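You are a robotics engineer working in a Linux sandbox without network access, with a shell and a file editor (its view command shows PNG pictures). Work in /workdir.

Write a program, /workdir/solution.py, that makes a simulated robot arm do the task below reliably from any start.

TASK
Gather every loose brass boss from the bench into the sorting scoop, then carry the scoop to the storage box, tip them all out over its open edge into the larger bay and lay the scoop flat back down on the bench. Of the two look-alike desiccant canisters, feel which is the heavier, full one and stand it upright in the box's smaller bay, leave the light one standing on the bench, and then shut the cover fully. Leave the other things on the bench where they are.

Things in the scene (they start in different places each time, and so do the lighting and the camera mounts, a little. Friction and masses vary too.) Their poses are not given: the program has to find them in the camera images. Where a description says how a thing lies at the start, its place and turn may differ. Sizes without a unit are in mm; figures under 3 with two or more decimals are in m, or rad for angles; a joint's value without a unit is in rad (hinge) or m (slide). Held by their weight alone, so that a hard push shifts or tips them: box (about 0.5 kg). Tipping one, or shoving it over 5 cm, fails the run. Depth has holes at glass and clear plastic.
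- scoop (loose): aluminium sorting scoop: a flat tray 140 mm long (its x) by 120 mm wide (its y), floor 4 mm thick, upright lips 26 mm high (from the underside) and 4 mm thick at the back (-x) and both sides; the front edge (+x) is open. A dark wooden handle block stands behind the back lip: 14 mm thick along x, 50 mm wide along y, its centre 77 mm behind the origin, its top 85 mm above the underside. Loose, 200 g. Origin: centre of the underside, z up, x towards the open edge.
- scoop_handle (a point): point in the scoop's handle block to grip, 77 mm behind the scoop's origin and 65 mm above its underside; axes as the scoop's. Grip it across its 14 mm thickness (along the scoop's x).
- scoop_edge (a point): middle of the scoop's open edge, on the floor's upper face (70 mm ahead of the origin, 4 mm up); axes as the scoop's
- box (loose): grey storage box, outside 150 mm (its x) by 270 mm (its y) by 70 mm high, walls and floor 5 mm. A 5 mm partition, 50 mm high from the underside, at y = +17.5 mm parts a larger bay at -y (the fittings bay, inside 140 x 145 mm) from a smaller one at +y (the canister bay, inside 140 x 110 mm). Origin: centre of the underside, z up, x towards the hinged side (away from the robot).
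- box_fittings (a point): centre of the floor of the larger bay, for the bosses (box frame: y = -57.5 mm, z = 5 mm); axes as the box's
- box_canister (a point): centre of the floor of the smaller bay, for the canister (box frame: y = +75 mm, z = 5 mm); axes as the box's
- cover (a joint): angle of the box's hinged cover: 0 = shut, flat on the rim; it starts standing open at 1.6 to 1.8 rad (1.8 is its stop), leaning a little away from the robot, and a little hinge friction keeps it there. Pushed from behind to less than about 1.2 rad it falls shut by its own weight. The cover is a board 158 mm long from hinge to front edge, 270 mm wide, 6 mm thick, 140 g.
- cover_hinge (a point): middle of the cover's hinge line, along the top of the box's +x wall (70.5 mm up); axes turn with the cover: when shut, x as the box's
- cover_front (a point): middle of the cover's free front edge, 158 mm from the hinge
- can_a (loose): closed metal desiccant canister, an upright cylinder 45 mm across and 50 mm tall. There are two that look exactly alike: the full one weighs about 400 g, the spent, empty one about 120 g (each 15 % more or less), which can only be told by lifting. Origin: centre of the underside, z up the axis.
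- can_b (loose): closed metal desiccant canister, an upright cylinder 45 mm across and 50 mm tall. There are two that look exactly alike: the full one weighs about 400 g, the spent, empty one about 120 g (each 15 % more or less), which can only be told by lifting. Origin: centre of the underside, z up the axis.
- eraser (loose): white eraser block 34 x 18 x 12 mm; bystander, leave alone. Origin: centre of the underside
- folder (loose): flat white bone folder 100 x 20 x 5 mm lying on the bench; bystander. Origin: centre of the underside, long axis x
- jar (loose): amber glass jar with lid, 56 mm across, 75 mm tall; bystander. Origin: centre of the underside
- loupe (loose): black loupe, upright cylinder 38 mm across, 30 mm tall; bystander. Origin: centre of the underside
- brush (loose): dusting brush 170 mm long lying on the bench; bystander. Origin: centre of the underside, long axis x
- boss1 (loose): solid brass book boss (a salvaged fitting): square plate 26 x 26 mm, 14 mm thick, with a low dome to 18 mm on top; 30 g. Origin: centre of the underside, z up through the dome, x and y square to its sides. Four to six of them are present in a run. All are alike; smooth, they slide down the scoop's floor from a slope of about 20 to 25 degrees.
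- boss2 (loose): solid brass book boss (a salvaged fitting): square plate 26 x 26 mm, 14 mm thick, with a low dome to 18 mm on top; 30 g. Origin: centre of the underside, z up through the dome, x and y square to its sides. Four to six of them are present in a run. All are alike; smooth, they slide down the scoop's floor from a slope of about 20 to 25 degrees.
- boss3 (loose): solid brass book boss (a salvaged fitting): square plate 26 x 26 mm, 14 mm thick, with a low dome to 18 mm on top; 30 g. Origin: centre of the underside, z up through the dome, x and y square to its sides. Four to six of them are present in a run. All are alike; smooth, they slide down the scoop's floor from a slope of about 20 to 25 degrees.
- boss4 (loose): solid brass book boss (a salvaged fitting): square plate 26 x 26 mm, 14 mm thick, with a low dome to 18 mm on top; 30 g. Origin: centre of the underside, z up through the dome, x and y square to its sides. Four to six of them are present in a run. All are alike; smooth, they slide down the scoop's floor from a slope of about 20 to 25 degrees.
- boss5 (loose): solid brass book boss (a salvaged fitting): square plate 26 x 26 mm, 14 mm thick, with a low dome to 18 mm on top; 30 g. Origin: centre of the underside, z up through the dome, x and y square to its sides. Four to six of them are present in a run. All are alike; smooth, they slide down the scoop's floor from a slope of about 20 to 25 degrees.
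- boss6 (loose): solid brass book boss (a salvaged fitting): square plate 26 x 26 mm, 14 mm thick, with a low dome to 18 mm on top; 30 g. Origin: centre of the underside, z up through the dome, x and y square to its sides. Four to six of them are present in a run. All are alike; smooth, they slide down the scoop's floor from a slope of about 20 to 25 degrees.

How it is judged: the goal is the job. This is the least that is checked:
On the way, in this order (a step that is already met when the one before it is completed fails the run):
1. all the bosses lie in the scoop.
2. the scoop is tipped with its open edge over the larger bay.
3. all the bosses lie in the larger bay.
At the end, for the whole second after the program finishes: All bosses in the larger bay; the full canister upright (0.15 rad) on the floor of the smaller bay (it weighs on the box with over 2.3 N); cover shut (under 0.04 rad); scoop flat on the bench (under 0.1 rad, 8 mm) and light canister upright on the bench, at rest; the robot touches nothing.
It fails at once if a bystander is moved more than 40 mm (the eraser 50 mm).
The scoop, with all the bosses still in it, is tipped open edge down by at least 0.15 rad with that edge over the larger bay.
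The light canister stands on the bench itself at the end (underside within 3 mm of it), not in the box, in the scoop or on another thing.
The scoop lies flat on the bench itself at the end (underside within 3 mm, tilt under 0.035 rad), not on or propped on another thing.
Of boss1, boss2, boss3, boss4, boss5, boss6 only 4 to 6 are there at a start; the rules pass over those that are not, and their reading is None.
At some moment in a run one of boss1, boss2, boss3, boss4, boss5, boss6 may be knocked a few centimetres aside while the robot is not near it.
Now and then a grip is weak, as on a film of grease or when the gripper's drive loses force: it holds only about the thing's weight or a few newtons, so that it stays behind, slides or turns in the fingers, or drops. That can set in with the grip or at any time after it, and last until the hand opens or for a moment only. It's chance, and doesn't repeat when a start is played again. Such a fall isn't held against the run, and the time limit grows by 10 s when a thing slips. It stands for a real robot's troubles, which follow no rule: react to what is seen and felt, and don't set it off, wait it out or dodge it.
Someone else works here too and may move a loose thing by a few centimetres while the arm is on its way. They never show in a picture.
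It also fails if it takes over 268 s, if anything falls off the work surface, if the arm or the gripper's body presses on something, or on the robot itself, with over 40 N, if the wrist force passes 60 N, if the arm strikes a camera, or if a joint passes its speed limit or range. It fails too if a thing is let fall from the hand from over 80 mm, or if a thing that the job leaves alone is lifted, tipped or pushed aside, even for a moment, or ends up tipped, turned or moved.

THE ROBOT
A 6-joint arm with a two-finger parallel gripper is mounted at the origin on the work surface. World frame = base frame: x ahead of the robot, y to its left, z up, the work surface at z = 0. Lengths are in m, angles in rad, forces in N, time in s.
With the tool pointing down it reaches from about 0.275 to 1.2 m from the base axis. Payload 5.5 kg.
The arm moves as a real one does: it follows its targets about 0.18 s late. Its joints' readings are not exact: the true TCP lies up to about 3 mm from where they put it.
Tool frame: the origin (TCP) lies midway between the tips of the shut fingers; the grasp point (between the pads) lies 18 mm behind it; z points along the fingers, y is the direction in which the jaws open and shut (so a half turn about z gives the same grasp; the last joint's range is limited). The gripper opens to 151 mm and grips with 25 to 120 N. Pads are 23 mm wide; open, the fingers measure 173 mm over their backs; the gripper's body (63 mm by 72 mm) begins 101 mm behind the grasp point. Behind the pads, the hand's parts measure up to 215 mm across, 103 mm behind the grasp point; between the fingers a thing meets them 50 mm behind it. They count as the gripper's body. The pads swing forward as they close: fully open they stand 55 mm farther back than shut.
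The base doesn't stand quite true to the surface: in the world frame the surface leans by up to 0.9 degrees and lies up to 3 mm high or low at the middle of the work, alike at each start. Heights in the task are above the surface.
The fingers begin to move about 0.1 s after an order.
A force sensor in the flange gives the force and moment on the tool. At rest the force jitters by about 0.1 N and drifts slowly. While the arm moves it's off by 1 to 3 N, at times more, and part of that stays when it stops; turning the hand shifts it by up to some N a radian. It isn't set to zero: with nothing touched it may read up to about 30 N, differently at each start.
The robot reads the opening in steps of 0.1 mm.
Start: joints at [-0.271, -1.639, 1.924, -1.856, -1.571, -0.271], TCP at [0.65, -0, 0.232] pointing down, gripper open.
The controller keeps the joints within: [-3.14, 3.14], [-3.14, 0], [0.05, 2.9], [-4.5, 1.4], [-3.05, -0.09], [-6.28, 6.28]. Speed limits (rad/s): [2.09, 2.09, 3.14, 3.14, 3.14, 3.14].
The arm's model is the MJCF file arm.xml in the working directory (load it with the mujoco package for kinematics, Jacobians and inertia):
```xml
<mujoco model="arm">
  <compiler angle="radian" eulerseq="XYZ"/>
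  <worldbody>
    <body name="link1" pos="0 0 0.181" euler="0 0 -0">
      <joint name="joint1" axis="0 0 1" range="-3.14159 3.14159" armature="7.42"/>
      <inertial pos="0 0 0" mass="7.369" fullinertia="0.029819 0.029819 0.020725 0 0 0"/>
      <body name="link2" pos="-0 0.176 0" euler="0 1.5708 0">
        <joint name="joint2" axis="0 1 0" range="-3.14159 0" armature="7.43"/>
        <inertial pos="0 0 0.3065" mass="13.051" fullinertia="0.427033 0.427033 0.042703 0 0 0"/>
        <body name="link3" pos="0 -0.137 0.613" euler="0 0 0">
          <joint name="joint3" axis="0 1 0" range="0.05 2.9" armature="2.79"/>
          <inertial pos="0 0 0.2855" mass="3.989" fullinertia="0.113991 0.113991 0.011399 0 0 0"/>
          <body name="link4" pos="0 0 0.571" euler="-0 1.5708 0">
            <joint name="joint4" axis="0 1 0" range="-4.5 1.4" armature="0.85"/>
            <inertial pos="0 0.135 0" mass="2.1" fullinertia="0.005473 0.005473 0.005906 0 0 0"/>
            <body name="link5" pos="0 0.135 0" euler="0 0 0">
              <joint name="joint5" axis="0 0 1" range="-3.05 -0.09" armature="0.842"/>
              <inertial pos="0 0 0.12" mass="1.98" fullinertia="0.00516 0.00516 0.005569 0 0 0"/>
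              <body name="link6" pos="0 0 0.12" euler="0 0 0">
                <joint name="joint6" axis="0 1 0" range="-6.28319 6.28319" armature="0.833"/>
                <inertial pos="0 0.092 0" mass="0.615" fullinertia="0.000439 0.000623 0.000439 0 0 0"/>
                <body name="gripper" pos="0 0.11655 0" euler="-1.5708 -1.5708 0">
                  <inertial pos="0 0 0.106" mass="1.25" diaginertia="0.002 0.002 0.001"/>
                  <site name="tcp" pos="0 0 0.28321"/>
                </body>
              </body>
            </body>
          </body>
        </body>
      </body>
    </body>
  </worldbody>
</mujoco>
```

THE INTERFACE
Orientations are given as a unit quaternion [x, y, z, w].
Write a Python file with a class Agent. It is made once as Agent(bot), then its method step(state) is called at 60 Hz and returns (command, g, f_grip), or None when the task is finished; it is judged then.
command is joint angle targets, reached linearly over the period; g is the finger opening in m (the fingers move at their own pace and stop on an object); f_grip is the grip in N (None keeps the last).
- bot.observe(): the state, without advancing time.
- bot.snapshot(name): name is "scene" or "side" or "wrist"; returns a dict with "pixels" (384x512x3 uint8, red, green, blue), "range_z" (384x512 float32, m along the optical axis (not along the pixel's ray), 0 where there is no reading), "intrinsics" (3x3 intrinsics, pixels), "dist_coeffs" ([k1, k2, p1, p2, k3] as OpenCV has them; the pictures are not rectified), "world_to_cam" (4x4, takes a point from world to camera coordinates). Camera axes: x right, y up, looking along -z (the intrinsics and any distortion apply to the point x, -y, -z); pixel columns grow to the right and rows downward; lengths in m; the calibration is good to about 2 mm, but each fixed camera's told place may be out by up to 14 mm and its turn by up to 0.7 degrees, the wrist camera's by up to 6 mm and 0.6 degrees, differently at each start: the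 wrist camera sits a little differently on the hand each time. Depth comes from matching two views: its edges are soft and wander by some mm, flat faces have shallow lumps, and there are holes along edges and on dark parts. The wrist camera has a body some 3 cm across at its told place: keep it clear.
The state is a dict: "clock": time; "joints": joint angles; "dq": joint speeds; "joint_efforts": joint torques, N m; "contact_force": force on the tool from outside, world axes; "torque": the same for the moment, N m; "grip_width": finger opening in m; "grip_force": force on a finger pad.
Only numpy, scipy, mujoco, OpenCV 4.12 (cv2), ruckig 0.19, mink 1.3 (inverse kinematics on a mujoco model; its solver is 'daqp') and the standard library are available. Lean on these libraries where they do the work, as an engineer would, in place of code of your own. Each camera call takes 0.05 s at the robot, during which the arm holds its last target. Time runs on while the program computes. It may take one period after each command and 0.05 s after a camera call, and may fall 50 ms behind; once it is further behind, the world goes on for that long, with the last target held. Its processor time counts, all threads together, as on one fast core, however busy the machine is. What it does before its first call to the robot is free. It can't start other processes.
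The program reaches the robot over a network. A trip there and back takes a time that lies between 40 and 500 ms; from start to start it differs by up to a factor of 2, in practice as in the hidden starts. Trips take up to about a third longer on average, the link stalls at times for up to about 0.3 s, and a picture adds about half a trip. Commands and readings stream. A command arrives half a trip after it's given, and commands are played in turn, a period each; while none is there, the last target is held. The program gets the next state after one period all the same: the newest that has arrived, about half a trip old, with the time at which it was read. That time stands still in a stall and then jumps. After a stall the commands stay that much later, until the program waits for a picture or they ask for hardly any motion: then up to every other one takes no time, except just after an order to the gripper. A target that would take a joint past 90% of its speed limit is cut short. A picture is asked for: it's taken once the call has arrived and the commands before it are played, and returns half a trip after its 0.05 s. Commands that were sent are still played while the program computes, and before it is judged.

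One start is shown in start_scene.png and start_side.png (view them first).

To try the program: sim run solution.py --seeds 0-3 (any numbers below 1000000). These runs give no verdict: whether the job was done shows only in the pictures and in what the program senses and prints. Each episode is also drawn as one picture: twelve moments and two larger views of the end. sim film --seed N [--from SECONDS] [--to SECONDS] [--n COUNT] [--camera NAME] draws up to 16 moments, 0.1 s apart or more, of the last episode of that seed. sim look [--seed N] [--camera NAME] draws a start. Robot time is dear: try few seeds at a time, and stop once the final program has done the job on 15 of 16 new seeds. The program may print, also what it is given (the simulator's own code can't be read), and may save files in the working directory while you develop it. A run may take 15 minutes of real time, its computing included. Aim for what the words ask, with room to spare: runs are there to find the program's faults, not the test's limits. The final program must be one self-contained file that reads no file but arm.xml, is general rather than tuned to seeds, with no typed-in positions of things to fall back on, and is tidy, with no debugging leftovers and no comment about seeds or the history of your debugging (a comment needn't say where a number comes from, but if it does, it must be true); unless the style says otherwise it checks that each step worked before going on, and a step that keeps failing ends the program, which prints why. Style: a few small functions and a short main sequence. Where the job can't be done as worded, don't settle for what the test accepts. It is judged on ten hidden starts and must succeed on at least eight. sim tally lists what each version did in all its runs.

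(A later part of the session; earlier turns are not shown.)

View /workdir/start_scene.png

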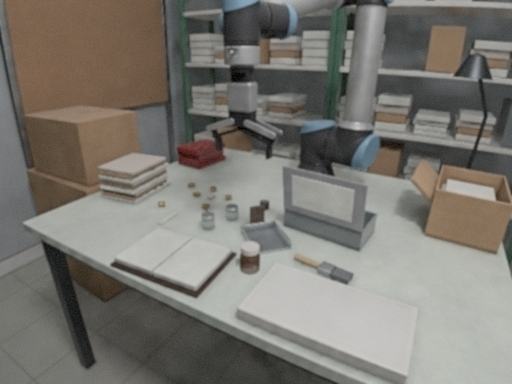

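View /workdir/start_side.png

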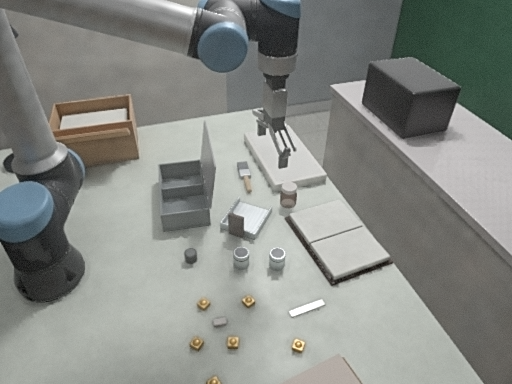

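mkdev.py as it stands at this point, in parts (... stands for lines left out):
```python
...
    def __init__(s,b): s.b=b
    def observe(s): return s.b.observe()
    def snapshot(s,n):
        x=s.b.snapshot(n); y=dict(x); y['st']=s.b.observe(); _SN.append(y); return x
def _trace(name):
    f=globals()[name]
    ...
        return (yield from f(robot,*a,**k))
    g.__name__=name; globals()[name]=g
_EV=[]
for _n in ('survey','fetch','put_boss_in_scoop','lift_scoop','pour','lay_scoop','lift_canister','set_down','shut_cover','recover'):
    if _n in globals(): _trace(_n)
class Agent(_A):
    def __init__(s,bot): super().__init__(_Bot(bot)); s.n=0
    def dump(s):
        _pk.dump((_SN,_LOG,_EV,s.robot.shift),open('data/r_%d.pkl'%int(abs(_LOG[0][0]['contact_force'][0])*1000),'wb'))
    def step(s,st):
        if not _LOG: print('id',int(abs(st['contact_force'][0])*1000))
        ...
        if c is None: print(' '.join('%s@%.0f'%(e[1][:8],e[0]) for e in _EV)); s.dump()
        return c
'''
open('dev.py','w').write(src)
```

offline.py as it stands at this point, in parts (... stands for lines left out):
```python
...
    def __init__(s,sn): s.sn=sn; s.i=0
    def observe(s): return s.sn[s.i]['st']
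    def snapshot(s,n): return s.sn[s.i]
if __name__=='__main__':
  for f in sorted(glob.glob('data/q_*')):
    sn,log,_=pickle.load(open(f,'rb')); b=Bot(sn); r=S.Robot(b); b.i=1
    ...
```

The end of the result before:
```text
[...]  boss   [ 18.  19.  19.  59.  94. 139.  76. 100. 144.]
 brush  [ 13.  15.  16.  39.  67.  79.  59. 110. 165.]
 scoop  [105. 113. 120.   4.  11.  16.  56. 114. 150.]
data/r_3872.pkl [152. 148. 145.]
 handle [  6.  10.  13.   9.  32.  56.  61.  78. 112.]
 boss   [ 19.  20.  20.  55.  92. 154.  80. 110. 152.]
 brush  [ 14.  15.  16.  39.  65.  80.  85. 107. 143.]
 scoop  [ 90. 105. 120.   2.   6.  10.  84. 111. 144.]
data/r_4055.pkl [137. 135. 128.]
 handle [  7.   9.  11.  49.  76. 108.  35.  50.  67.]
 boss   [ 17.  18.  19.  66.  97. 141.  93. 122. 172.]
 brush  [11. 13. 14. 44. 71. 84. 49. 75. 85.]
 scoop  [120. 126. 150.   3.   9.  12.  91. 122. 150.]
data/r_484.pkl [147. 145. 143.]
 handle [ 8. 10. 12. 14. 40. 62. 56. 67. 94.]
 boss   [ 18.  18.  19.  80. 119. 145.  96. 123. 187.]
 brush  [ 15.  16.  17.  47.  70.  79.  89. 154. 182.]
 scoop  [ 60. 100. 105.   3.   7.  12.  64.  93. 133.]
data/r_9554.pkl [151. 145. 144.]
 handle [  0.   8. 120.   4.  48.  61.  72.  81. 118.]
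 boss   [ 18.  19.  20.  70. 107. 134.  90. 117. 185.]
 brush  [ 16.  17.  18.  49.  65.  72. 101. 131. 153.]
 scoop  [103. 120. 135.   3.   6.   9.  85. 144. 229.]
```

```bash
cd /workdir; python v7.py 484 9.5 13 10 | cut -c1-45; echo; python v7.py 3827 6.3 8.6 10| cut -c1-45; cat > v10.py <<'E'
from offline import *
from probe import fk
for id,idx in (('484',(4,5,7,9)),('3827',(4,5,7))):
  sn,log,ev,sh=pickle.load(open(f'data/r_{id}.pkl','rb')); b=Bot(sn); r=S.Robot(b); r.shift=sh
  for b.i in idx: print(id,sn[b.i]['st']['clock'],[tuple(x.place[:2].round(3).tolist()) for x in S.find_bosses(r.look().points)])
sn,log,_=pickle.load(open('data/q_3689.pkl','rb'))
for st,c in log[::10]:
    if 5.5<st['clock']<7: print(st['clock'],fk(st['joints'])[0])
E
python v10.py
```

```text
9.55 [ 456.  -455.2  115.7] cmdz 81.7 [-1.3 -
9.72 [ 456.5 -455.7   95.7] cmdz 48.3 [-0.2 -
9.88 [ 456.5 -455.8   65.2] cmdz 17.5 [ -1.2 
10.05 [ 456.4 -455.6   33.4] cmdz 5.5 [ -0.9 
10.22 [ 456.2 -455.2   12.6] cmdz 5.4 [ -1.1 
10.38 [ 456.2 -455.2    6.6] cmdz 5.4 [ -1.3 
10.55 [ 456.3 -455.3    5.6] cmdz 5.4 [ -1.3 
10.72 [ 456.3 -455.4    5.4] cmdz 5.4 [ -1.  
10.88 [ 456.5 -455.6    5.6] cmdz 5.4 [-1.6 -
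11.05 [ 456.5 -455.6    5.6] cmdz 5.9 [-1.2 -
11.22 [ 456.3 -455.4    5.8] cmdz 28.2 [ -1.4
11.38 [ 456.  -454.9   16.8] cmdz 80.3 [ -1.5
11.55 [ 456.4 -455.5   54.9] cmdz 116.1 [ -1.
11.72 [ 456.9 -456.3   97.5] cmdz 120.0 [-0.5
11.88 [ 456.7 -455.8  115.7] cmdz 120.0 [ -1.
12.05 [ 461.8 -448.1  119.3] cmdz 120.0 [ -1.
12.22 [ 475.1 -411.8  119.9] cmdz 120.0 [ -0.
12.38 [ 491.1 -343.9  120.3] cmdz 120.0 [ -2.
12.55 [ 507.  -264.1  120.3] cmdz 120.0 [ -1.
12.72 [ 522.7 -182.3  120.3] cmdz 120.0 [ -0.
12.88 [ 537.4 -107.3  120.1] cmdz 120.0 [ -2.

6.41 [ 470. -240.  360.] cmdz 359.9 [ 4.  -0.
6.58 [ 470.  -240.3  359.9] cmdz 353.7 [ 3.9 
6.74 [ 468.5 -248.8  355.8] cmdz 334.7 [4.1 0
6.91 [ 463.6 -277.5  341.3] cmdz 308.8 [ 4.7 
7.08 [ 455.6 -322.5  318.3] cmdz 288.2 [ 4.  
7.24 [ 447.3 -365.1  296.2] cmdz 280.3 [ 4.6 
7.41 [ 442.3 -388.7  283.9] cmdz 278.8 [ 3.8 
7.58 [ 441.  -395.4  279.5] cmdz 252.7 [ 4.3 
7.74 [ 441.1 -397.2  261.2] cmdz 191.3 [ 3.5 
7.91 [ 441.5 -398.   212.3] cmdz 136.6 [ 3.3 
8.07 [ 441.1 -397.4  156.8] cmdz 120.1 [ 4.5 
8.24 [ 440.6 -396.7  128.2] cmdz 120.0 [ 3.8 
8.41 [ 440.6 -396.7  121.3] cmdz 120.0 [ 4.3 
484 6.4167 [(0.358, -0.264), (0.432, -0.369), (0.453, -0.457), (0.474, -0.246), (0.494, -0.313)]
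484 8.8333 [(0.362, -0.266), (0.43, -0.373), (0.456, -0.455)]
484 18.0583 [(0.377, -0.272), (0.435, -0.367), (0.476, -0.246), (0.496, -0.31)]
484 27.2 [(0.377, -0.272), (0.476, -0.246), (0.495, -0.312)]
3827 6.2 [(0.415, -0.36), (0.412, -0.269), (0.458, -0.415), (0.489, -0.228), (0.506, -0.331), (0.601, -0.34)]
3827 8.6583 [(0.413, -0.358), (0.456, -0.413), (0.479, -0.202), (0.503, -0.33), (0.6, -0.339)]
3827 17.8167 [(0.41, -0.27), (0.413, -0.359), (0.504, -0.33), (0.6, -0.34)]
5.6583 [ 0.45   -0.2998  0.36  ]
5.9417 [ 0.45   -0.2999  0.36  ]
6.1083 [ 0.4476 -0.2944  0.3553]
6.275 [ 0.4342 -0.2625  0.3292]
6.4417 [ 0.4067 -0.1969  0.276 ]
6.6083 [ 0.3731 -0.1169  0.2103]
6.775 [ 0.3428 -0.0479  0.1519]
6.9417 [ 0.3257 -0.0116  0.1203]
```

```bash
cd /workdir; cp solution.py v_first.py; cat > solution.py <<'E'
"""Scoop the brass bosses into the storage box, add the full canister and shut the cover.

Everything is found with the wrist camera, and looked at again just before it is touched.
Steps are generators that yield one command a period. A step that finds it has not worked
raises Setback; any load is then put back, the bench is surveyed afresh and the step is retried.
Poses are 4x4 matrices. The hand frame is the tool frame turned so that z points up the fingers.
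"""
from collections import deque
from itertools import product
from types import SimpleNamespace

import cv2
import mink
import mujoco
import numpy as np
import ruckig
from numpy.linalg import inv, norm
from scipy.optimize import least_squares
from scipy.spatial.transform import Rotation

DT = 1 / 60
TOOL_TO_HAND = np.diag([1.0, -1.0, -1.0, 1.0])
HOVER = 0.12  # fingertip height at which a load clears all but the open cover
HIGH = 0.36  # fingertip height for the survey
CARRY = 0.09  # height of the carried scoop's underside
GAP = 0.003  # things are let go this far above their support, as contact is very stiff
BUMP = 20.0  # change of wrist force that stops a move
TRIES = 6

BOSS_HEIGHT, BOSS_OPENING, BOSS_GRIP = 0.018, 0.046, 25.0
CAN_HEIGHT, CAN_OPENING, CAN_GRIP = 0.051, 0.069, 35.0
HANDLE_OPENING, HANDLE_GRIP = 0.040, 60.0
WEIGHT_STEP = 1.2  # a clear difference between the canisters, which differ by at least 2 N

# Shapes are unions of blocks (x0, x1, y0, y1, z0, z1), each in its own frame.
# Floors are extended downwards, so that a fit can only match their upper face.
SCOOP = np.array([(-70, 70, -60, 60, -30, 4), (-70, -66, -60, 60, 0, 26), (-70, 70, -60, -56, 0, 26),
                  (-70, 70, 56, 60, 0, 26), (-84, -70, -25, 25, 0, 85)]) / 1000
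BOX = np.array([(-75, 75, -135, 135, -30, 5), (-75, 75, 15, 20, 0, 50), (-75, -70, -135, 135, 0, 70),
                (70, 75, -135, 135, 0, 70), (-75, 75, -135, -130, 0, 70), (-75, 75, 130, 135, 0, 70)]) / 1000
TRAY = np.array([(-66, 58, -52, 52, -10, 50)]) / 1000  # where a boss's top is if it lies safely in the scoop
LARGE_BAY = np.array([(-73, 73, -133, 18, -10, 68)]) / 1000
SMALL_BAY = np.array([(-66, 66, 24, 126, -10, 68)]) / 1000
COVER_FRONT = np.array([(-68, -50, -120, 120, 0, 260)]) / 1000
SCOOP_BERTH = np.array([(-110, 72, -62, 62, 0, 1000), (-130, -20, -45, 45, 90, 1000)]) / 1000

HEIGHT, BRASS = 3, 4  # columns of a point cloud after x, y, z: height above the bench, and 1 if brass-coloured


class Setback(Exception):
    """A step has not worked; the message says why."""


def require(condition, complaint):
    if not condition:
        raise Setback(complaint)


# ---------------------------------------------------------------- geometry

def pose(x=0.0, y=0.0, z=0.0, yaw=0.0, pitch=0.0, roll=0.0):
    matrix = np.eye(4)
    matrix[:3, :3] = Rotation.from_euler("ZYX", [yaw, pitch, roll]).as_matrix()
    matrix[:3, 3] = x, y, z
    return matrix


def coordinates(frame):
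    return np.r_[frame[:3, 3], Rotation.from_matrix(frame[:3, :3]).as_euler("ZYX")]


def yaw_of(frame):
    return np.arctan2(frame[1, 0], frame[0, 0])


def wrap(angle):
    return (angle + np.pi) % (2 * np.pi) - np.pi


def at_height(frame, z):
    """The level frame at height z, straight above or below the given one."""
    return pose(*frame[:2, 3], z, yaw_of(frame))


def alike(one, other, shift, turn):
    change = coordinates(inv(one) @ other)
    return norm(change[:3]) < shift and norm(change[3:]) < turn


def local(frame, points):
    return (points[..., :3] - frame[:3, 3]) @ frame[:3, :3]


def distance(shape, frame, points):
    """Signed distance of points from a shape placed at a frame."""
    points = local(frame, points)[..., None, :]
    beyond = np.maximum(shape[:, 0::2] - points, points - shape[:, 1::2])
    return (norm(np.maximum(beyond, 0), axis=-1) + np.minimum(beyond.max(-1), 0)).min(-1)


def clearance(shape, frame, obstacles):
    """Room around a shape, disregarding two stray depth readings."""
    return np.sort(np.r_[distance(shape, frame, obstacles), np.ones(3)])[2]


def hand_shape(opening):
    """Space swept by pads, knuckles, links, body and camera as the hand comes straight down."""
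    half = opening / 2
    return np.array([(-0.012, 0.012, half, half + 0.011, 0, 1), (-0.012, 0.012, -half - 0.011, -half, 0, 1),
                     (-0.013, 0.013, -half - 0.021, half + 0.021, 0.048, 1),
                     (-0.022, 0.022, -half - 0.034, half + 0.034, 0.058, 1),
                     (-0.045, 0.045, -0.045, 0.045, 0.115, 1), (0.07, 0.12, -0.04, 0.015, 0.2, 1)])


# ---------------------------------------------------------------- perception

def thin(points, cell):
    """Keep one point per cubic cell."""
    keys = np.floor(points[:, :3] / cell).astype(np.int64) @ [1, 1 << 16, 1 << 32]
    return points[np.unique(keys, return_index=True)[1]]


def around(points, centre, radius):
    return points[norm(points[:, :2] - centre[:2], axis=1) < radius]


def between(points, low, high):
    return points[(points[:, HEIGHT] > low) & (points[:, HEIGHT] < high)]


def bench_plane(points):
    """Coefficients (a, b, c) of the bench, z = a x + b y + c."""
    low = points[::11][np.abs(points[::11, 2]) < 0.018]
    rows = np.c_[low[:, :2], np.ones(len(low))]
    plane = np.array([0, 0, np.median(low[:, 2])])
    for band in (0.008, 0.005, 0.003, 0.002, 0.002, 0.002):
        near = np.abs(rows @ plane - low[:, 2]) < band
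        plane = np.linalg.lstsq(rows[near], low[near, 2], rcond=None)[0]
    return plane


def brass_coloured(pixels, bench):
    """Which pixels are yellow, taking the bench's pixels as grey."""
    tint = np.median(pixels[bench][::11], axis=0)
    hsv = cv2.cvtColor(cv2.transform(pixels, np.diag(tint.mean() / tint)), cv2.COLOR_RGB2HSV)
    return cv2.inRange(hsv, (14, 40, 0), (28, 255, 255))[:, 0] > 0


def on_bench(view, frame):
    """The pose below a frame of a thing that stands on the bench."""
    (a, b, c), (x, y) = view.plane, frame[:2, 3]
    return pose(x, y, a * x + b * y + c, 0, -a, b) @ pose(yaw=yaw_of(frame))


def outline(points):
    """Smallest rectangle round some points, seen from above; yaw is along its short side."""
    centre, size, angle = cv2.minAreaRect(points[:, :2].astype(np.float32) * 1000)
    top = np.percentile(points[:, [2, HEIGHT]], 97, axis=0)
    return SimpleNamespace(points=points, place=np.r_[np.array(centre) / 1000, top[0]], height=top[1],
                           size=np.sort(size) / 1000, yaw=np.radians(angle + 90 * (size[0] > size[1])))


def blobs(points, cell=0.003):
    """Outlines of the groups of points that hang together, seen from above."""
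    if len(points) == 0:
        return []
    index = tuple(((points[:, :2] - points[:, :2].min(0)) / cell).astype(int).T)
    grid = np.zeros(np.max(index, axis=1) + 1, np.uint8)
    grid[index] = 1
    labels = cv2.connectedComponents(grid)[1][index]
    return [outline(points[labels == k]) for k in np.flatnonzero(np.bincount(labels) >= 25)]


def sized(blob, size, tolerance):
    return np.abs(blob.size - size).max() < tolerance


def split_bosses(points):
    """Part a brass lump into the fewest groups that are each no larger than a boss."""
    xy = points[:, :2].astype(np.float32)
    for count in range(1, 7):
        _, labels, centres = cv2.kmeans(xy, count, None, (cv2.TERM_CRITERIA_MAX_ITER, 20, 0), 5, cv2.KMEANS_PP_CENTERS)
        groups = [labels.ravel() == k for k in range(count)]
        if all(np.percentile(norm(xy[group] - centre, axis=1), 95) < 0.0195 for group, centre in zip(groups, centres)):
            return [outline(points[group]) for group in groups]
    return []


def find_bosses(points):
    """Low brass-coloured lumps, leaving out the long thin handle of the brush."""
    bosses = []
    for lump in blobs(between(points[points[:, BRASS] > 0], 0.008, 0.15)):
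        across = lump.points[:, :2] @ (np.cos(lump.yaw), np.sin(lump.yaw))
        width, depth = np.ptp(np.percentile(np.c_[across, lump.points[:, 2]], [5, 95], axis=0), axis=0)
        if width > (0.0195 if lump.size[1] > 0.06 else 0.011) and depth < 0.03 and 0.018 < lump.size[1] < 0.16:
            bosses += split_bosses(thin(lump.points, 0.002))
    return bosses


def find_canisters(points):
    """Level discs of a canister lid's size and height."""
    tops = blobs(between(points, CAN_HEIGHT - 0.005, CAN_HEIGHT + 0.012))
    return [top for top in tops if sized(top, 0.043, 0.008) and len(around(top.points, top.place, 0.012)) > 30
            and np.std(around(top.points, top.place, 0.016)[:, 2]) < 0.002]


def fit(shape, points, starts):
    """Pose of a shape among some points, refined from the best of some starts."""
    points = around(points, np.mean(starts, axis=0)[:3, 3], norm(shape[0, 1:4:2]) + 0.11)
    points = thin(between(points[points[:, BRASS] == 0], 0.0025, 0.2), 0.004)
    walls = between(points, 0.012, 1)
    walls = walls[::len(walls) // 400 + 1]
    best = min(starts, key=lambda start: np.minimum(np.abs(distance(shape, start, walls)), 0.012).sum())
    for band in (0.015, 0.006):
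        near = points[np.abs(distance(shape, best, points)) < band]
        require(len(near) > 200, "the scoop or the box is not where it was expected")
        near = near[::len(near) // 1000 + 1]
        best = best @ pose(*least_squares(lambda move: distance(shape, best @ pose(*move), near), np.zeros(6),
                                          loss="cauchy", f_scale=band / 4, x_scale="jac", max_nfev=15).x)
    return best


def refit(shape, points, old):
    """Pose of the scoop or the box, allowing for its having been moved a few centimetres."""
    steps = np.linspace(-0.045, 0.045, 7)
    return fit(shape, points, [pose(dx, dy) @ old @ pose(yaw=turn)
                               for dx, dy, turn in product(steps, steps, (-0.3, -0.15, 0, 0.15, 0.3))])


def find_box(view, guess=None):
    if guess is None:
        rims = [rim for rim in blobs(between(view.points, 0.045, 0.076), 0.005) if sized(rim, (0.155, 0.275), 0.035)]
        require(rims, "the box is not to be seen")
        guess = pose(*rims[0].place, wrap(2 * rims[0].yaw) / 2)
    return on_bench(view, refit(BOX, view.points, on_bench(view, guess)))


def find_scoop(view, box, last):
    """The scoop, by its upright handle, or else tilted near where it last was."""
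    points = view.points[distance(BOX, box, view.points) > 0.006]
    handles = [top for top in blobs(between(points, 0.079, 0.1), 0.004) if sized(top, (0.016, 0.05), 0.012)]
    starts = [on_bench(view, pose(*top.place, top.yaw + side + turn) @ pose(0.077))
              for top, side, turn in product(handles, (0, np.pi), np.linspace(-0.3, 0.3, 7))]
    if not starts and last is not None:
        steps = np.linspace(-0.08, 0.08, 9)
        starts = [on_bench(view, last) @ pose(dx, dy / 2, 0.075 * abs(np.sin(tilt)), turn, tilt)
                  for dx, dy, turn, tilt in product(steps, steps[::2], (-0.25, 0, 0.25), np.linspace(-0.9, 0.75, 12))]
    require(starts, "the scoop's handle is not to be seen")
    scoop = fit(SCOOP, points, starts)
    require(np.sum(np.abs(distance(SCOOP[-1:], scoop @ pose(z=0.04), points) + 0.002) < 0.005) > 20, "the scoop is not to be seen")
    return scoop


def scoop_in_hand(view, expected):
    """Pose of the held scoop in the hand frame, allowing for its having slid or turned in the fingers."""
    starts = [view.hand @ pose(z=-slid) @ expected @ pose(-0.077, 0, 0.06, 0, sag, swing) @ pose(0.077, 0, -0.06)
              for slid, sag, swing in product((0, 0.012, 0.024, 0.036), (0, 0.1, 0.2, 0.3), (-0.3, 0, 0.3))]
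    return inv(view.hand) @ fit(SCOOP, view.points, starts)


def top_in_hand(view):
    """Height above the fingertips of the top of the thing between the pads."""
    x, y, z = view.near.T
    top = z[(np.abs(x) < 0.007) & (np.abs(y) < 0.005) & (z < 0.045)]
    require(len(top) > 20, "nothing is seen between the fingers")
    return np.percentile(top, 80)


def camera_error(view):
    """Apparent shift of the shut fingers' outer links, whose near faces end at a known spot of the hand."""
    x, y, z = view.near.T
    links = (z > 0.08) & (z < 0.13)
    face = np.abs(x - np.percentile(x[links], 75)) < 0.0015
    seen = [np.median(x[face]), np.percentile(y[face & links], [5, 95]).mean(), np.percentile(z[face], 1)]
    return np.array(seen) - (0.0215, 0, 0.0657)


# ---------------------------------------------------------------- the robot

class Robot:
    """Straight-line moves, gripper, force sensor and wrist camera."""

    def __init__(self, bot):
        self.bot = bot
        self.arm = mink.Configuration(mujoco.MjModel.from_xml_path("arm.xml"))
        self.task = mink.FrameTask("tcp", "site", position_cost=1.0, orientation_cost=1.0)
        self.state = bot.observe()
        self.arm.update(np.array(self.state["joints"]))
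        self.trail = deque([self.state["joints"]], maxlen=8)
        self.opening, self.grip = 0.0, None
        shot = bot.snapshot("wrist")
        self.mount = inv(self.hand) @ inv(shot["world_to_cam"])
        self.mount_error = np.zeros(3)
        rows, columns = shot["range_z"].shape
        pixels = np.dstack(np.meshgrid(np.arange(columns), np.arange(rows))).astype(np.float32)
        rays = cv2.undistortPoints(pixels.reshape(-1, 1, 2), shot["intrinsics"], np.array(shot["dist_coeffs"]))
        self.rays = np.dstack([rays.reshape(rows, columns, 2), np.ones((rows, columns))]) * (1, -1, -1)

    @property
    def hand(self):
        """The commanded pose of the hand."""
        return self.arm.get_transform_frame_to_world("tcp", "site").as_matrix() @ TOOL_TO_HAND

    @property
    def holding(self):
        return self.grip is not None and self.state["grip_width"] > 0.006

    def tick(self, force_before=None):
        """Send one command. If the wrist force has jumped since force_before, back off instead."""
        if force_before is not None and norm(self.state["contact_force"] - force_before) > BUMP:
            self.arm.update(np.array(self.trail[0]))
            yield from self.settle()
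            raise Setback("the hand bumped into something")
        self.trail.append(self.state["joints"])
        yield self.arm.q, self.opening, self.grip or BOSS_GRIP

    def settle(self, force_before=None):
        for _ in range(120):
            if np.abs(self.arm.q - self.state["joints"]).max() < 0.001:
                return
            yield from self.tick(force_before)

    def wait(self, seconds):
        """Hold still; returns the mean wrist force over the second half of the time."""
        forces = []
        for _ in range(round(seconds / DT)):
            yield from self.tick()
            forces.append(self.state["contact_force"])
        return np.mean(forces[len(forces) // 2:], axis=0)

    def move(self, target, speed=0.5, turn=1.4, accel=1.5, about=np.eye(4), settle=True):
        """Take a frame fixed to the hand (about) along a straight line to the target pose."""
        start, goal = coordinates(self.hand @ about), coordinates(target)
        swing = wrap(goal[3] - start[3])
        if abs(self.arm.q[5] - swing) > 4.7:  # the long way round keeps the last joint in range
            swing -= np.sign(swing) * 2 * np.pi
        goal[3] = start[3] + swing
        request, path = ruckig.InputParameter(6), ruckig.Trajectory(6)
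        request.current_position, request.target_position = start, np.where(np.abs(goal - start) < 1e-5, start, goal)
        request.max_velocity = [speed] * 3 + [turn] * 3
        request.max_acceleration = [accel] * 3 + [3 * accel] * 3
        request.max_jerk = [12] * 3 + [40] * 3
        request.synchronization = ruckig.Synchronization.Phase
        ruckig.Ruckig(6).calculate(request, path)
        force_before, to_tool = self.state["contact_force"], inv(about) @ TOOL_TO_HAND
        for time in np.arange(0, path.duration, DT):
            self.task.set_target(mink.SE3.from_matrix(pose(*path.at_time(min(time + DT, path.duration))[0]) @ to_tool))
            for _ in range(2):
                self.arm.integrate_inplace(mink.solve_ik(self.arm, [self.task], DT, "daqp", limits=[]), DT)
            yield from self.tick(force_before)
        if settle:
            yield from self.settle(force_before)

    def rise(self, z=HOVER):
        if self.hand[2, 3] < z - 0.002:
            yield from self.move(pose(z=z - self.hand[2, 3]) @ self.hand, settle=False)

    def lower(self, target):
        """Line up with the target, then go along the fingers to it, slowly at the end."""
        drop = self.hand[2, 3] - target[2, 3]
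        yield from self.move(target @ pose(z=max(drop, 0)), settle=False)
        if drop > 0.03:
            yield from self.move(target @ pose(z=0.012), speed=0.25, accel=1.0, settle=False)
        yield from self.move(target, speed=0.04)

    def jaws(self, opening, grip=None):
        """Order an opening or a grip, and wait until the fingers have got there or stopped on something."""
        self.opening, self.grip = opening, grip
        first = last = self.state["grip_width"]
        since = self.state["clock"]
        for _ in range(120):
            width, clock = self.state["grip_width"], self.state["clock"]
            if abs(width - last) > 0.0003:
                last, since = width, clock
            if abs(width - opening) < 0.002 or (abs(width - first) > 0.002 and clock - since > 0.15):
                return
            yield from self.tick()

    def deposit(self, target):
        """Lower the load to the target and let go; meeting the support a little early counts as arriving."""
        try:
            yield from self.lower(target)
        except Setback:
            require(self.hand[2, 3] - target[2, 3] < 0.012, "the load met something on its way down")
        require(self.holding, "the load slipped from the fingers")
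        yield from self.jaws(self.state["grip_width"] + 0.011)

    def look(self):
        """A view: the bench plane, the points that rise from it, and the points near the fingers in the hand frame."""
        shot = self.bot.snapshot("wrist")
        hand, depth = inv(shot["world_to_cam"]) @ inv(self.mount), shot["range_z"]
        near = (self.rays * depth[..., None]) @ self.mount[:3, :3].T + (self.mount[:3, 3] - self.mount_error)
        fingers = (np.abs(near[..., 0]) < 0.045) & (np.abs(near[..., 1]) < 0.12) & (near[..., 2] > -0.012)
        smeared = np.hypot(*np.gradient(np.where(depth > 0, depth, np.nan))) > 0.016 * depth
        free = (depth > 0) & ~smeared & (cv2.dilate(fingers.astype(np.uint8), np.ones((7, 7))) == 0)
        world = near[free] @ hand[:3, :3].T + hand[:3, 3]
        plane = bench_plane(world)
        height = world[:, 2] - world[:, :2] @ plane[:2] - plane[2]
        points = np.c_[world, height, brass_coloured(shot["pixels"][free][:, None], np.abs(height)[:, None] < 0.002)]
        return SimpleNamespace(plane=plane, points=between(points, 0.0025, 0.26), hand=hand, near=near[fingers])


# ---------------------------------------------------------------- finding and handling things

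def survey(robot, scene):
    """Sweep the camera over the bench from left to right and note where everything is."""
    yield from robot.rise(HIGH)
    robot.opening, robot.grip, views = 0.0, None, []
    for y in (0.40, 0.18, -0.04, -0.26):
        yield from robot.move(pose(0.45, y, HIGH, -np.pi / 2))
        yield from robot.jaws(0.0)
        if scene.box is None and not views:
            robot.mount_error += camera_error(robot.look())
        views.append(robot.look())
    scene.plane = views[2].plane
    scene.points = around(np.vstack([view.points for view in views]), np.array([0.5, 0]), 0.62)
    scene.tall = thin(between(scene.points, 0.1, 1), 0.008)
    scene.box = find_box(scene, scene.box)
    scene.scoop = find_scoop(scene, scene.box, scene.scoop)


def porch(scene):
    """The spot off the large bay's end from which the box is entered without meeting the cover."""
    return scene.box @ pose(-0.02, -0.25)


def beside_cover(scene, frame):
    return local(scene.box, frame[:3, 3])[1] > -0.15


def travel(robot, scene, target, speed=0.5):
    """Go to a pose at about hover height, over or round the open cover."""
    yield from robot.rise()
    here = robot.hand
    if here[2, 3] > HIGH - 0.01:
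        yield from robot.move(at_height(target, 0.28), speed, settle=False)
    elif beside_cover(scene, here) != beside_cover(scene, target):
        yaw = yaw_of(here if beside_cover(scene, here) else target)
        yield from robot.move(pose(*porch(scene)[:2, 3], HOVER, yaw), speed, settle=False)
    yield from robot.move(target, speed)


def best_grasp(robot, scene, grasps, opening, points):
    """Of some (hand pose, penalty) pairs, the pose with enough room and least turning, and its room."""
    centre, yaw = grasps[0][0][:3, 3], yaw_of(robot.hand)
    obstacles = np.vstack([thin(between(around(points, centre, 0.1), 0.005, 1), 0.003), around(scene.tall, centre, 0.2)])
    rooms = [clearance(hand_shape(opening), grasp, obstacles) for grasp, _ in grasps]
    best = np.argmax([min(room, 0.007) - penalty - 0.0004 * abs(wrap(yaw_of(grasp) - yaw))
                      for room, (grasp, penalty) in zip(rooms, grasps)])
    return grasps[best][0], rooms[best]


def nearest(things, place):
    require(things, "a thing is no longer where it was seen")
    return min(things, key=lambda thing: norm(thing.place[:2] - place[:2]))


def reach_for(robot, scene, thing, find, grasps_of, opening):
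    """Bring the open fingers round a thing, looking from hover height and again from just above it."""
    grasp, _ = best_grasp(robot, scene, grasps_of(thing), opening, scene.points)
    for _ in range(4):
        yield from robot.rise()
        robot.opening = opening
        yield from travel(robot, scene, at_height(grasp, HOVER) @ pose(-0.025))
        yield from robot.jaws(opening)
        points, expected = robot.look().points, thing.place
        thing = nearest(find(around(points, expected, 0.15)), expected)
        grasp, room = best_grasp(robot, scene, grasps_of(thing), opening, points)
        if norm(thing.place[:2] - expected[:2]) > 0.012:
            continue
        require(room > 0.001, "there is no room for the fingers")
        yield from robot.move(at_height(grasp, HOVER), settle=False)
        yield from robot.move(at_height(grasp, thing.place[2] + 0.025), speed=0.25, accel=1.0)
        if any(norm(seen.place[:2] - thing.place[:2]) < 0.005 for seen in find(around(robot.look().points, thing.place, 0.1))):
            yield from robot.lower(grasp)
            return thing
    raise Setback("a thing is not seen where the fingers are")


def set_down(robot, scene, spot, top):
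    """Stand the held thing below a spot, where its top will be a given height above the bench."""
    if norm(robot.hand[:2, 3] - spot[:2, 3]) > 0.005:
        yield from travel(robot, scene, at_height(spot, HOVER), speed=0.3)
    require(robot.holding, "the load slipped from the fingers")
    view = robot.look()
    yield from robot.deposit(on_bench(view, spot) @ pose(z=GAP + max(top - top_in_hand(view), 0.0)))


def take(robot, scene, thing, grip):
    """Close the fingers, and note how to put the thing back."""
    yield from robot.jaws(0.0, grip)
    require(robot.holding, "the fingers closed on nothing")
    spot = robot.hand
    scene.put_back = lambda: set_down(robot, scene, spot, thing.height)


# ---------------------------------------------------------------- bosses

def boss_grasps(boss):
    """Square across the middle if there is room, otherwise off-centre or askew."""
    x, y, top = boss.place
    tip = max(top - boss.height + 0.004, top - 0.013)
    return [(pose(x, y, tip, boss.yaw + quarter * np.pi / 2 + skew) @ pose(shift), 0.006 * abs(skew) + 0.25 * abs(shift))
            for quarter, skew, shift in product(range(4), (0, -0.25, 0.25, -0.5, 0.5), (0, -0.007, 0.007))]


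def loose_bosses(scene, points):
    """Bosses that are neither in the scoop nor poured into the large bay."""
    if scene.tipped:
        points = points[distance(LARGE_BAY, scene.box, points) > 0]
    return [boss for boss in find_bosses(points) if distance(TRAY, scene.scoop, boss.place) > 0]


def scooped_bosses(scene):
    return [boss for boss in find_bosses(scene.points) if distance(TRAY, scene.scoop, boss.place) <= 0]


def free_slot(scoop, view, width):
    """Rearmost spot on the scoop's floor with room for a boss and the fingers at its sides."""
    half = width / 2 + 0.002
    footprint = np.array([(-half, half, -half - 0.01, half + 0.01, 0, 1)])
    brass = thin(between(view.points[view.points[:, BRASS] > 0], 0.012, 0.06), 0.003)
    slots = [scoop @ pose(x, y, 0.004) for x in np.arange(-0.042, 0.045, 0.003) for y in (-0.023, 0.023, -0.012, 0.012, 0)]
    rooms = np.array([clearance(footprint, slot, around(brass, slot[:3, 3], 0.06)) for slot in slots])
    scores = np.minimum(rooms, 0.004) + 0.0015 * (np.arange(len(slots)) % 5 < 2)
    require(rooms[scores.argmax()] > 0.001, "there is no room in the scoop")
    return slots[scores.argmax()]


def put_in_scoop(robot, scene, boss):
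    sides = [(scene.scoop @ pose(z=0.01, yaw=yaw), 0) for yaw in (0, np.pi)]
    side, _ = best_grasp(robot, scene, sides, 0.08, scene.tall)
    yield from travel(robot, scene, at_height(side, HOVER) @ pose(-0.06))
    require(robot.holding, "a boss slipped from the fingers")
    view = robot.look()
    scene.scoop = on_bench(view, refit(SCOOP, view.points, scene.scoop))
    slot = free_slot(scene.scoop, view, max(robot.state["grip_width"], 0.025))
    hang = max(np.clip(boss.height, BOSS_HEIGHT, 0.027) - top_in_hand(view), 0.0)
    yield from robot.deposit(slot @ pose(z=hang + GAP, yaw=np.pi * (side is sides[1][0])))


def gather_bosses(robot, scene):
    """Put every loose boss into the scoop, and see that none has gone missing."""
    loose = loose_bosses(scene, scene.points)
    expected = len(loose) + len(scooped_bosses(scene))
    for boss in sorted(loose, key=lambda boss: -norm(boss.place - scene.scoop[:3, 3])):
        boss = yield from reach_for(robot, scene, boss, lambda points: loose_bosses(scene, points), boss_grasps, BOSS_OPENING)
        yield from take(robot, scene, boss, BOSS_GRIP)
        yield from put_in_scoop(robot, scene, boss)
    if loose:
        yield from survey(robot, scene)
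    require(not loose_bosses(scene, scene.points), "a boss still lies loose")
    require(len(scooped_bosses(scene)) >= max(expected, 0 if scene.tipped else 4), "too few bosses are in the scoop")


# ---------------------------------------------------------------- scoop

def scoop_flat(scene):
    return alike(scene.scoop, on_bench(scene, scene.scoop), 0.004, 0.03)


def free_berth(scene):
    """A clear patch of bench for the scoop, near the porch."""
    own = distance(np.vstack([SCOOP, TRAY]), scene.scoop, scene.points) < 0.01
    obstacles = thin(between(around(scene.points[~own], porch(scene)[:3, 3], 0.35), 0.0045, 1), 0.005)
    steps = np.linspace(-0.15, 0.15, 13)
    spots = [porch(scene) @ pose(dx, dy, 0, np.pi / 2) for dx, dy in product(steps, steps[:8])]
    spots = [spot for spot in spots if norm(spot[:2, 3]) > 0.36]
    spot = max(spots, key=lambda spot: min(clearance(SCOOP_BERTH, spot, obstacles), 0.015)
               - 0.02 * norm(spot[:2, 3] - porch(scene)[:2, 3]))
    require(clearance(SCOOP_BERTH, spot, obstacles) > 0.002, "there is no clear place for the scoop")
    return spot


def check_scoop(robot, scene):
    """Make sure that the scoop sits in the fingers as it did; returns the view."""
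    require(robot.holding, "the scoop slipped from the fingers")
    view = robot.look()
    before, scene.held = scene.held, scoop_in_hand(view, scene.held)
    scene.scoop = robot.hand @ scene.held
    require(alike(before, scene.held, 0.008, 0.08), "the scoop has shifted in the fingers")
    return view


def lift_scoop(robot, scene):
    """Grip the handle, with the camera on the side that will face away from the cover, and lift a little."""
    handle, flat = pose(-0.077, 0, 0.040, np.pi / 2), scoop_flat(scene)
    yield from robot.rise()
    robot.opening = HANDLE_OPENING
    yield from travel(robot, scene, at_height(scene.scoop @ handle, max(HOVER, (scene.scoop @ handle)[2, 3] + 0.1)) @ pose(-0.06))
    yield from robot.jaws(HANDLE_OPENING)
    view = robot.look()
    scene.scoop = refit(SCOOP, view.points, scene.scoop)
    scene.berth = scene.scoop if flat else free_berth(scene)
    others = view.points[distance(SCOOP, scene.scoop, view.points) > 0.008]
    grasp, room = best_grasp(robot, scene, [(scene.scoop @ handle, 0)], HANDLE_OPENING, others)
    require(room > 0.001, "there is no room for the hand at the scoop's handle")
    yield from robot.lower(grasp)
    yield from robot.jaws(0.0, HANDLE_GRIP)
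    scene.held, scene.put_back = inv(handle), lambda: lay_scoop(robot, scene)
    yield from robot.move(pose(z=0.015) @ grasp, speed=0.1)
    check_scoop(robot, scene)


def carry_scoop(robot, scene, spot):
    """Raise and level the scoop and take it above a spot, making any large turn at the porch."""
    edge, z = scene.held @ pose(0.07), spot[2, 3] + CARRY
    limits = dict(speed=0.3, turn=1.1, accel=0.8, settle=False)
    yield from robot.move(at_height(robot.hand @ edge, z), about=edge, **limits)
    yaws = [yaw_of(robot.hand @ scene.held), yaw_of(spot)]
    stops = [pose(*porch(scene)[:2, 3], z, yaw) for yaw in yaws] if abs(wrap(yaws[1] - yaws[0])) > 0.7 else []
    if beside_cover(scene, robot.hand @ edge):
        stops = stops or [pose(*porch(scene)[:2, 3], z, yaws[0])]
    for stop in stops + [at_height(spot, z)]:
        yield from robot.move(stop, about=scene.held, **limits)
        require(robot.holding, "the scoop slipped from the fingers")
        scene.scoop = stop
    yield from robot.settle()


def pour(robot, scene):
    """Tip the scoop about its open edge over the large bay, slowly while the bosses start to slide."""
    yield from carry_scoop(robot, scene, porch(scene) @ pose(yaw=np.pi / 2))
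    scene.box = find_box(check_scoop(robot, scene), scene.box)
    for z, tilt, turn in ((CARRY, 0, 0.5), (0.074, 0.3, 0.5), (0.058, 0.55, 0.16), (0.058, 0.72, 0.4)):
        require(robot.holding, "the scoop slipped from the fingers")
        yield from robot.move(scene.box @ pose(0, -0.09, z, np.pi / 2, tilt), speed=0.2, turn=turn, accel=0.8,
                              about=scene.held @ pose(0.07), settle=False)
        scene.scoop, scene.tipped = robot.hand @ scene.held, scene.tipped or tilt > 0
    yield from robot.wait(0.8)


def lay_scoop(robot, scene):
    if norm((robot.hand @ scene.held)[:2, 3] - scene.berth[:2, 3]) > 0.02:
        yield from carry_scoop(robot, scene, scene.berth)
    require(robot.holding, "the scoop slipped from the fingers")
    view = robot.look()
    scene.held, scene.scoop = scoop_in_hand(view, scene.held), on_bench(view, scene.berth)
    yield from robot.deposit(scene.scoop @ pose(z=GAP + 0.001) @ inv(scene.held))
    yield from robot.jaws(HANDLE_OPENING)


def box_bosses(robot, scene):
    if not scoop_flat(scene):
        yield from lift_scoop(robot, scene)
        yield from lay_scoop(robot, scene)
        yield from survey(robot, scene)
        require(scoop_flat(scene), "the scoop does not lie flat")
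    yield from gather_bosses(robot, scene)
    if scooped_bosses(scene):
        yield from lift_scoop(robot, scene)
        yield from pour(robot, scene)
        yield from lay_scoop(robot, scene)
        yield from survey(robot, scene)
    require(not loose_bosses(scene, scene.points) and not scooped_bosses(scene), "a boss is not in the large bay")
    require(scoop_flat(scene), "the scoop does not lie flat")


# ---------------------------------------------------------------- canisters and cover

def can_grasps(can):
    return [(pose(*can.place, yaw) @ pose(z=-0.032), 0) for yaw in np.arange(16) * np.pi / 8]


def lift_canister(robot, scene, can):
    """Lift a canister just clear of the bench; returns it as last seen, and its weight."""
    can = yield from reach_for(robot, scene, can, find_canisters, can_grasps, CAN_OPENING)
    unloaded = yield from robot.wait(0.4)
    yield from take(robot, scene, can, CAN_GRIP)
    yield from robot.move(pose(z=0.015) @ robot.hand, speed=0.05, accel=0.3)
    loaded = yield from robot.wait(0.6)
    require(robot.holding and top_in_hand(robot.look()) > 0.023, "the canister slid in the fingers")
    return can, unloaded[2] - loaded[2]


def lift_full_canister(robot, scene):
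    """Lift the canisters in turn until the one in the hand is clearly the heavier."""
    cans = find_canisters(scene.points)
    require(len(cans) == 2, "two upright canisters are not to be seen")
    for turn in (0, 1, 0):
        cans[turn], weight = yield from lift_canister(robot, scene, cans[turn])
        if weight > scene.lightest + WEIGHT_STEP:
            print(f"the full canister weighs {weight:.1f} N, the other {scene.lightest:.1f} N")
            return
        scene.lightest = min(scene.lightest, weight)
        yield from scene.put_back()
    raise Setback("the canisters feel alike")


def canister_stored(scene):
    return any(abs(can.height - CAN_HEIGHT - 0.005) < 0.004
               for can in find_canisters(scene.points[distance(SMALL_BAY, scene.box, scene.points) < 0]))


def box_canister(robot, scene):
    bay = pose(-0.005, 0.075, 0, np.pi)
    if not canister_stored(scene):
        yield from lift_full_canister(robot, scene)
        yield from travel(robot, scene, at_height(scene.box @ bay, HOVER), speed=0.3)
        scene.box = find_box(robot.look(), scene.box)
        yield from set_down(robot, scene, scene.box @ bay, CAN_HEIGHT + 0.005)
        yield from survey(robot, scene)
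    require(canister_stored(scene), "the full canister does not stand in the small bay")
    require(any(abs(can.height - CAN_HEIGHT) < 0.0035 and distance(SMALL_BAY, scene.box, can.place) > 0
                for can in find_canisters(scene.points)), "the light canister does not stand on the bench")


def shut_cover(robot, scene):
    """Push the cover from behind, just below its top edge, until it falls; then see that it lies flat."""
    for x, z, speed in ((0.155, 0.29, 0.5), (0.155, 0.195, 0.3), (0.01, 0.195, 0.12), (0.03, 0.25, 0.3)):
        yield from robot.move(scene.box @ pose(x, 0, z, np.pi), speed, settle=False)
    yield from robot.wait(1.2)
    points = robot.look().points
    front = points[distance(COVER_FRONT, scene.box, points) < 0, HEIGHT]
    require(len(front) > 100 and abs(np.median(front) - 0.0765) < 0.003, "the cover is not shut")


# ---------------------------------------------------------------- main sequence

def job(robot):
    scene = SimpleNamespace(box=None, scoop=None, tipped=False, lightest=np.inf)
    for step in (survey, box_bosses, box_canister, shut_cover):
        for attempt in range(TRIES):
            try:
                if robot.holding:
                    yield from scene.put_back()
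                if attempt and step is not survey:
                    yield from survey(robot, scene)
                yield from step(robot, scene)
                break
            except Setback as setback:
                print(f"{robot.state['clock']:.1f} s, {step.__name__}: {setback}")
        else:
            print(f"giving up: {step.__name__} failed {TRIES} times")
            return
    print("job done")


class Agent:
    def __init__(self, bot):
        self.robot = Robot(bot)
        self.commands = job(self.robot)

    def step(self, state):
        self.robot.state = state
        return next(self.commands, None)
E
python - <<'E'
s=open('mkdev.py').read()
s=s.replace("y['st']=s.b.observe();","y['st']=s.b.observe(); y['range_z']=(np.clip(x['range_z'],0,3)*20000).astype(np.uint16); y['pixels']=cv2.imencode('.jpg',x['pixels'],[1,97,cv2.IMWRITE_JPEG_SAMPLING_FACTOR,cv2.IMWRITE_JPEG_SAMPLING_FACTOR_444])[1];")
s=s.replace("s.robot.shift","s.robot.mount_error").replace("'fetch','put_boss_in_scoop'","'reach_for','put_in_scoop'").replace("data/r_","data/s_")
s=s.replace("open('dev.py','w')","import sys\nif len(sys.argv)>1: src+=open(sys.argv[1]).read()\nopen('dev.py','w')")
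open('mkdev.py','w').write(s)
s=open('offline.py').read(); s=s[:s.index('if __name__')]
s+='''import cv2
def load(f):
    sn,log,ev,sh=pickle.load(open(f if '/' in f else f'data/s_{f}.pkl','rb'))
    for s in sn:
        if s['range_z'].dtype==np.uint16: s['range_z']=(s['range_z']/20000).astype(np.float32); s['pixels']=cv2.imdecode(s['pixels'],1)
    b=Bot(sn); r=S.Robot(b); r.mount_error=sh
    return sn,log,ev,b,r
'''
open('offline.py','w').write(s)
for f in ('sheet.py','v7.py'):
    s=open(f).read(); import re
    s=re.sub(r"sn,log,ev,sh=pickle.load\(open\(f'data/r_\{(.*?)\}.pkl','rb'\)\)",r"from offline import load; sn,log,ev,*_=load(\1)",s); open(f,'w').write(s)
E
cat > v11.py <<'E'
from offline import *
H=S.inv(S.pose(-0.077, 0, 0.040, np.pi / 2))
for f in sorted(glob.glob('data/r_*')):
  sn,log,ev,b,r=load(f); print(f); sc=NS(box=None,scoop=None,tipped=False)
  for t,n,i in ev:
    if n=='survey':
      vs=[]
      for b.i in (i+1,i+2,i+3): vs.append(r.look())
      t0=time.process_time()
      sc.plane=vs[1].plane; sc.points=S.around(np.vstack([v.points for v in vs]),np.array([.5,0]),.62)
      sc.box=S.find_box(sc,sc.box); sc.scoop=S.find_scoop(sc,sc.box,sc.scoop)
      print('  %.0f'%t,'loose',len(S.loose_bosses(sc,sc.points)),'scooped',len(S.scooped_bosses(sc)),'cans',len(S.find_canisters(sc.points)),S.coordinates(S.inv(S.on_bench(sc,sc.scoop))@sc.scoop)[[2,4,5]],S.coordinates(sc.box)[[0,1,3]],'%.2f'%(time.process_time()-t0))
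    if n=='pour':
      sc.tipped=True
      for b.i in (i-1,i,i+1): v=r.look(); print('     held',S.coordinates(S.inv(H)@S.scoop_in_hand(v,H)))
      b.i=i; print('     box',S.coordinates(S.find_box(r.look(),sc.box))[[0,1,3]])
E
python v11.py
```

```text
data/r_1252.pkl
  0 loose 4 scooped 0 cans 2 [ 0.0002 -0.0047 -0.0019] [0.4377 0.3503 0.0924] 0.59
  15 loose 4 scooped 1 cans 2 [ 0.0004 -0.0029  0.0032] [0.4374 0.3499 0.0934] 0.57
     held [ 0.0019  0.001  -0.0006  0.0082 -0.005   0.0073]
     held [ 0.0024  0.0013 -0.0005  0.0051 -0.001   0.0058]
     held [ 0.0016  0.001  -0.0011  0.0088  0.004   0.0049]
     box [0.4339 0.3484 0.0971]
  38 loose 3 scooped 0 cans 2 [ 0.0002 -0.0028 -0.001 ] [0.4381 0.3502 0.0917] 0.56
data/r_1424.pkl
  0 loose 5 scooped 0 cans 2 [0.0003 0.0016 0.0022] [ 0.4232  0.3509 -0.1103] 0.54
  51 loose 0 scooped 5 cans 2 [0.0004 0.0046 0.0016] [ 0.4231  0.3509 -0.1128] 0.52
  58 loose 0 scooped 5 cans 2 [ 0.0003 -0.0005  0.003 ] [ 0.423   0.3512 -0.1091] 0.55
     held [ 0.0012 -0.0001 -0.0012  0.0028  0.0137  0.0007]
     held [ 0.0014 -0.0002 -0.0016  0.0041  0.006   0.0026]
     held [ 0.0013 -0.0003 -0.0016  0.0012  0.0033  0.001 ]
     box [ 0.4222  0.3499 -0.1113]
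  81 loose 0 scooped 0 cans 2 [0.0003 0.0028 0.0016] [ 0.4231  0.3513 -0.1103] 0.53
data/r_2140.pkl
  0 loose 5 scooped 0 cans 2 [-0.0001 -0.005   0.0028] [ 0.5589  0.1775 -0.0416] 0.82
  50 loose 0 scooped 5 cans 2 [ 0.0001 -0.0047  0.0069] [ 0.559   0.1768 -0.0382] 0.80
     held [ 0.0013  0.0018 -0.0014  0.0106  0.0035  0.0064]
     held [ 0.0008  0.0004 -0.0052  0.0109  0.0194 -0.0196]
     held [ 0.0027  0.0003 -0.0046  0.0114  0.0111 -0.018 ]
     box [ 0.5596  0.1747 -0.0422]
  81 loose 0 scooped 0 cans 2 [ 0.     -0.003   0.0045] [ 0.5596  0.1768 -0.0411] 0.82
data/r_3827.pkl
  0 loose 6 scooped 0 cans 2 [ 0.0001 -0.0051  0.0069] [ 0.3868  0.285  -0.1063] 0.64
  61 loose 0 scooped 6 cans 2 [ 0.0005 -0.0018  0.0009] [ 0.3873  0.2856 -0.0988] 0.57
     held [ 0.0004 -0.0024 -0.0021  0.0063  0.009   0.0003]
     held [ 0.0007 -0.0023 -0.0019  0.002   0.0098  0.0042]
     held [ 0.001  -0.002  -0.002   0.0044  0.0106  0.0067]
     box [ 0.3719  0.2844 -0.1009]
  90 loose 0 scooped 0 cans 2 [ 0.0001 -0.0032  0.0083] [ 0.3831  0.2864 -0.0935] 0.61
data/r_3872.pkl
  0 loose 4 scooped 0 cans 2 [-0.0001 -0.0002  0.0008] [0.3665 0.2655 0.1133] 0.57
  42 loose 0 scooped 4 cans 2 [ 0.     -0.0002 -0.0042] [0.3667 0.2654 0.1133] 0.55
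     held [ 0.0006 -0.0021 -0.0006  0.0065  0.0089 -0.0023]
     held [ 0.001  -0.0019  0.      0.0068  0.0074  0.0003]
     held [ 0.0006 -0.0019 -0.0007  0.0088  0.0097  0.0036]
     box [0.3582 0.2631 0.1209]
  72 loose 0 scooped 0 cans 2 [-0.     -0.0031 -0.0009] [0.3671 0.2656 0.1068] 0.58
data/r_4055.pkl
  0 loose 5 scooped 0 cans 2 [0.0003 0.0011 0.0019] [0.5066 0.3561 0.0739] 0.58
  51 loose 0 scooped 5 cans 2 [0.0004 0.0029 0.0047] [0.5066 0.356  0.0721] 0.55
     held [ 0.0005  0.001  -0.0009  0.0023  0.0054  0.0042]
     held [ 0.001   0.001  -0.001   0.0099  0.0106  0.0031]
     held [ 0.0007  0.001  -0.0014  0.0081  0.0136  0.0023]
     box [0.4956 0.3493 0.1262]
  76 loose 0 scooped 0 cans 2 [ 0.0003 -0.001   0.0021] [0.5066 0.3561 0.0696] 0.57
data/r_484.pkl
  0 loose 5 scooped 0 cans 2 [ 0.0004 -0.0001  0.0005] [0.425  0.3689 0.0178] 0.57
  32 loose 3 scooped 2 cans 2 [ 0.0003 -0.0001  0.    ] [0.4251 0.3687 0.013 ] 0.54
  51 loose 2 scooped 3 cans 2 [0.0005 0.0028 0.0037] [0.4249 0.3688 0.0155] 0.53
  59 loose 2 scooped 3 cans 2 [0.0004 0.001  0.003 ] [0.425  0.3689 0.0155] 0.51
  69 loose 2 scooped 3 cans 2 [0.0006 0.0007 0.0037] [0.425  0.3686 0.0158] 0.55
data/r_9554.pkl
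  0 loose 6 scooped 0 cans 2 [ 0.      0.0033 -0.0033] [0.4442 0.3637 0.0222] 0.63
  61 loose 0 scooped 6 cans 2 [0.0001 0.0052 0.0013] [0.4441 0.3637 0.0259] 0.57
     held [ 0.0005  0.0023 -0.0022  0.0121  0.0209 -0.0008]
     held [ 0.0004  0.0023 -0.0021  0.015   0.0183 -0.0004]
     held [ 0.0009  0.002  -0.0019  0.01    0.0156  0.0002]
     box [0.4334 0.3554 0.0311]
  84 loose 0 scooped 0 cans 2 [0.     0.0026 0.0028] [0.444  0.3641 0.0234] 0.60
```

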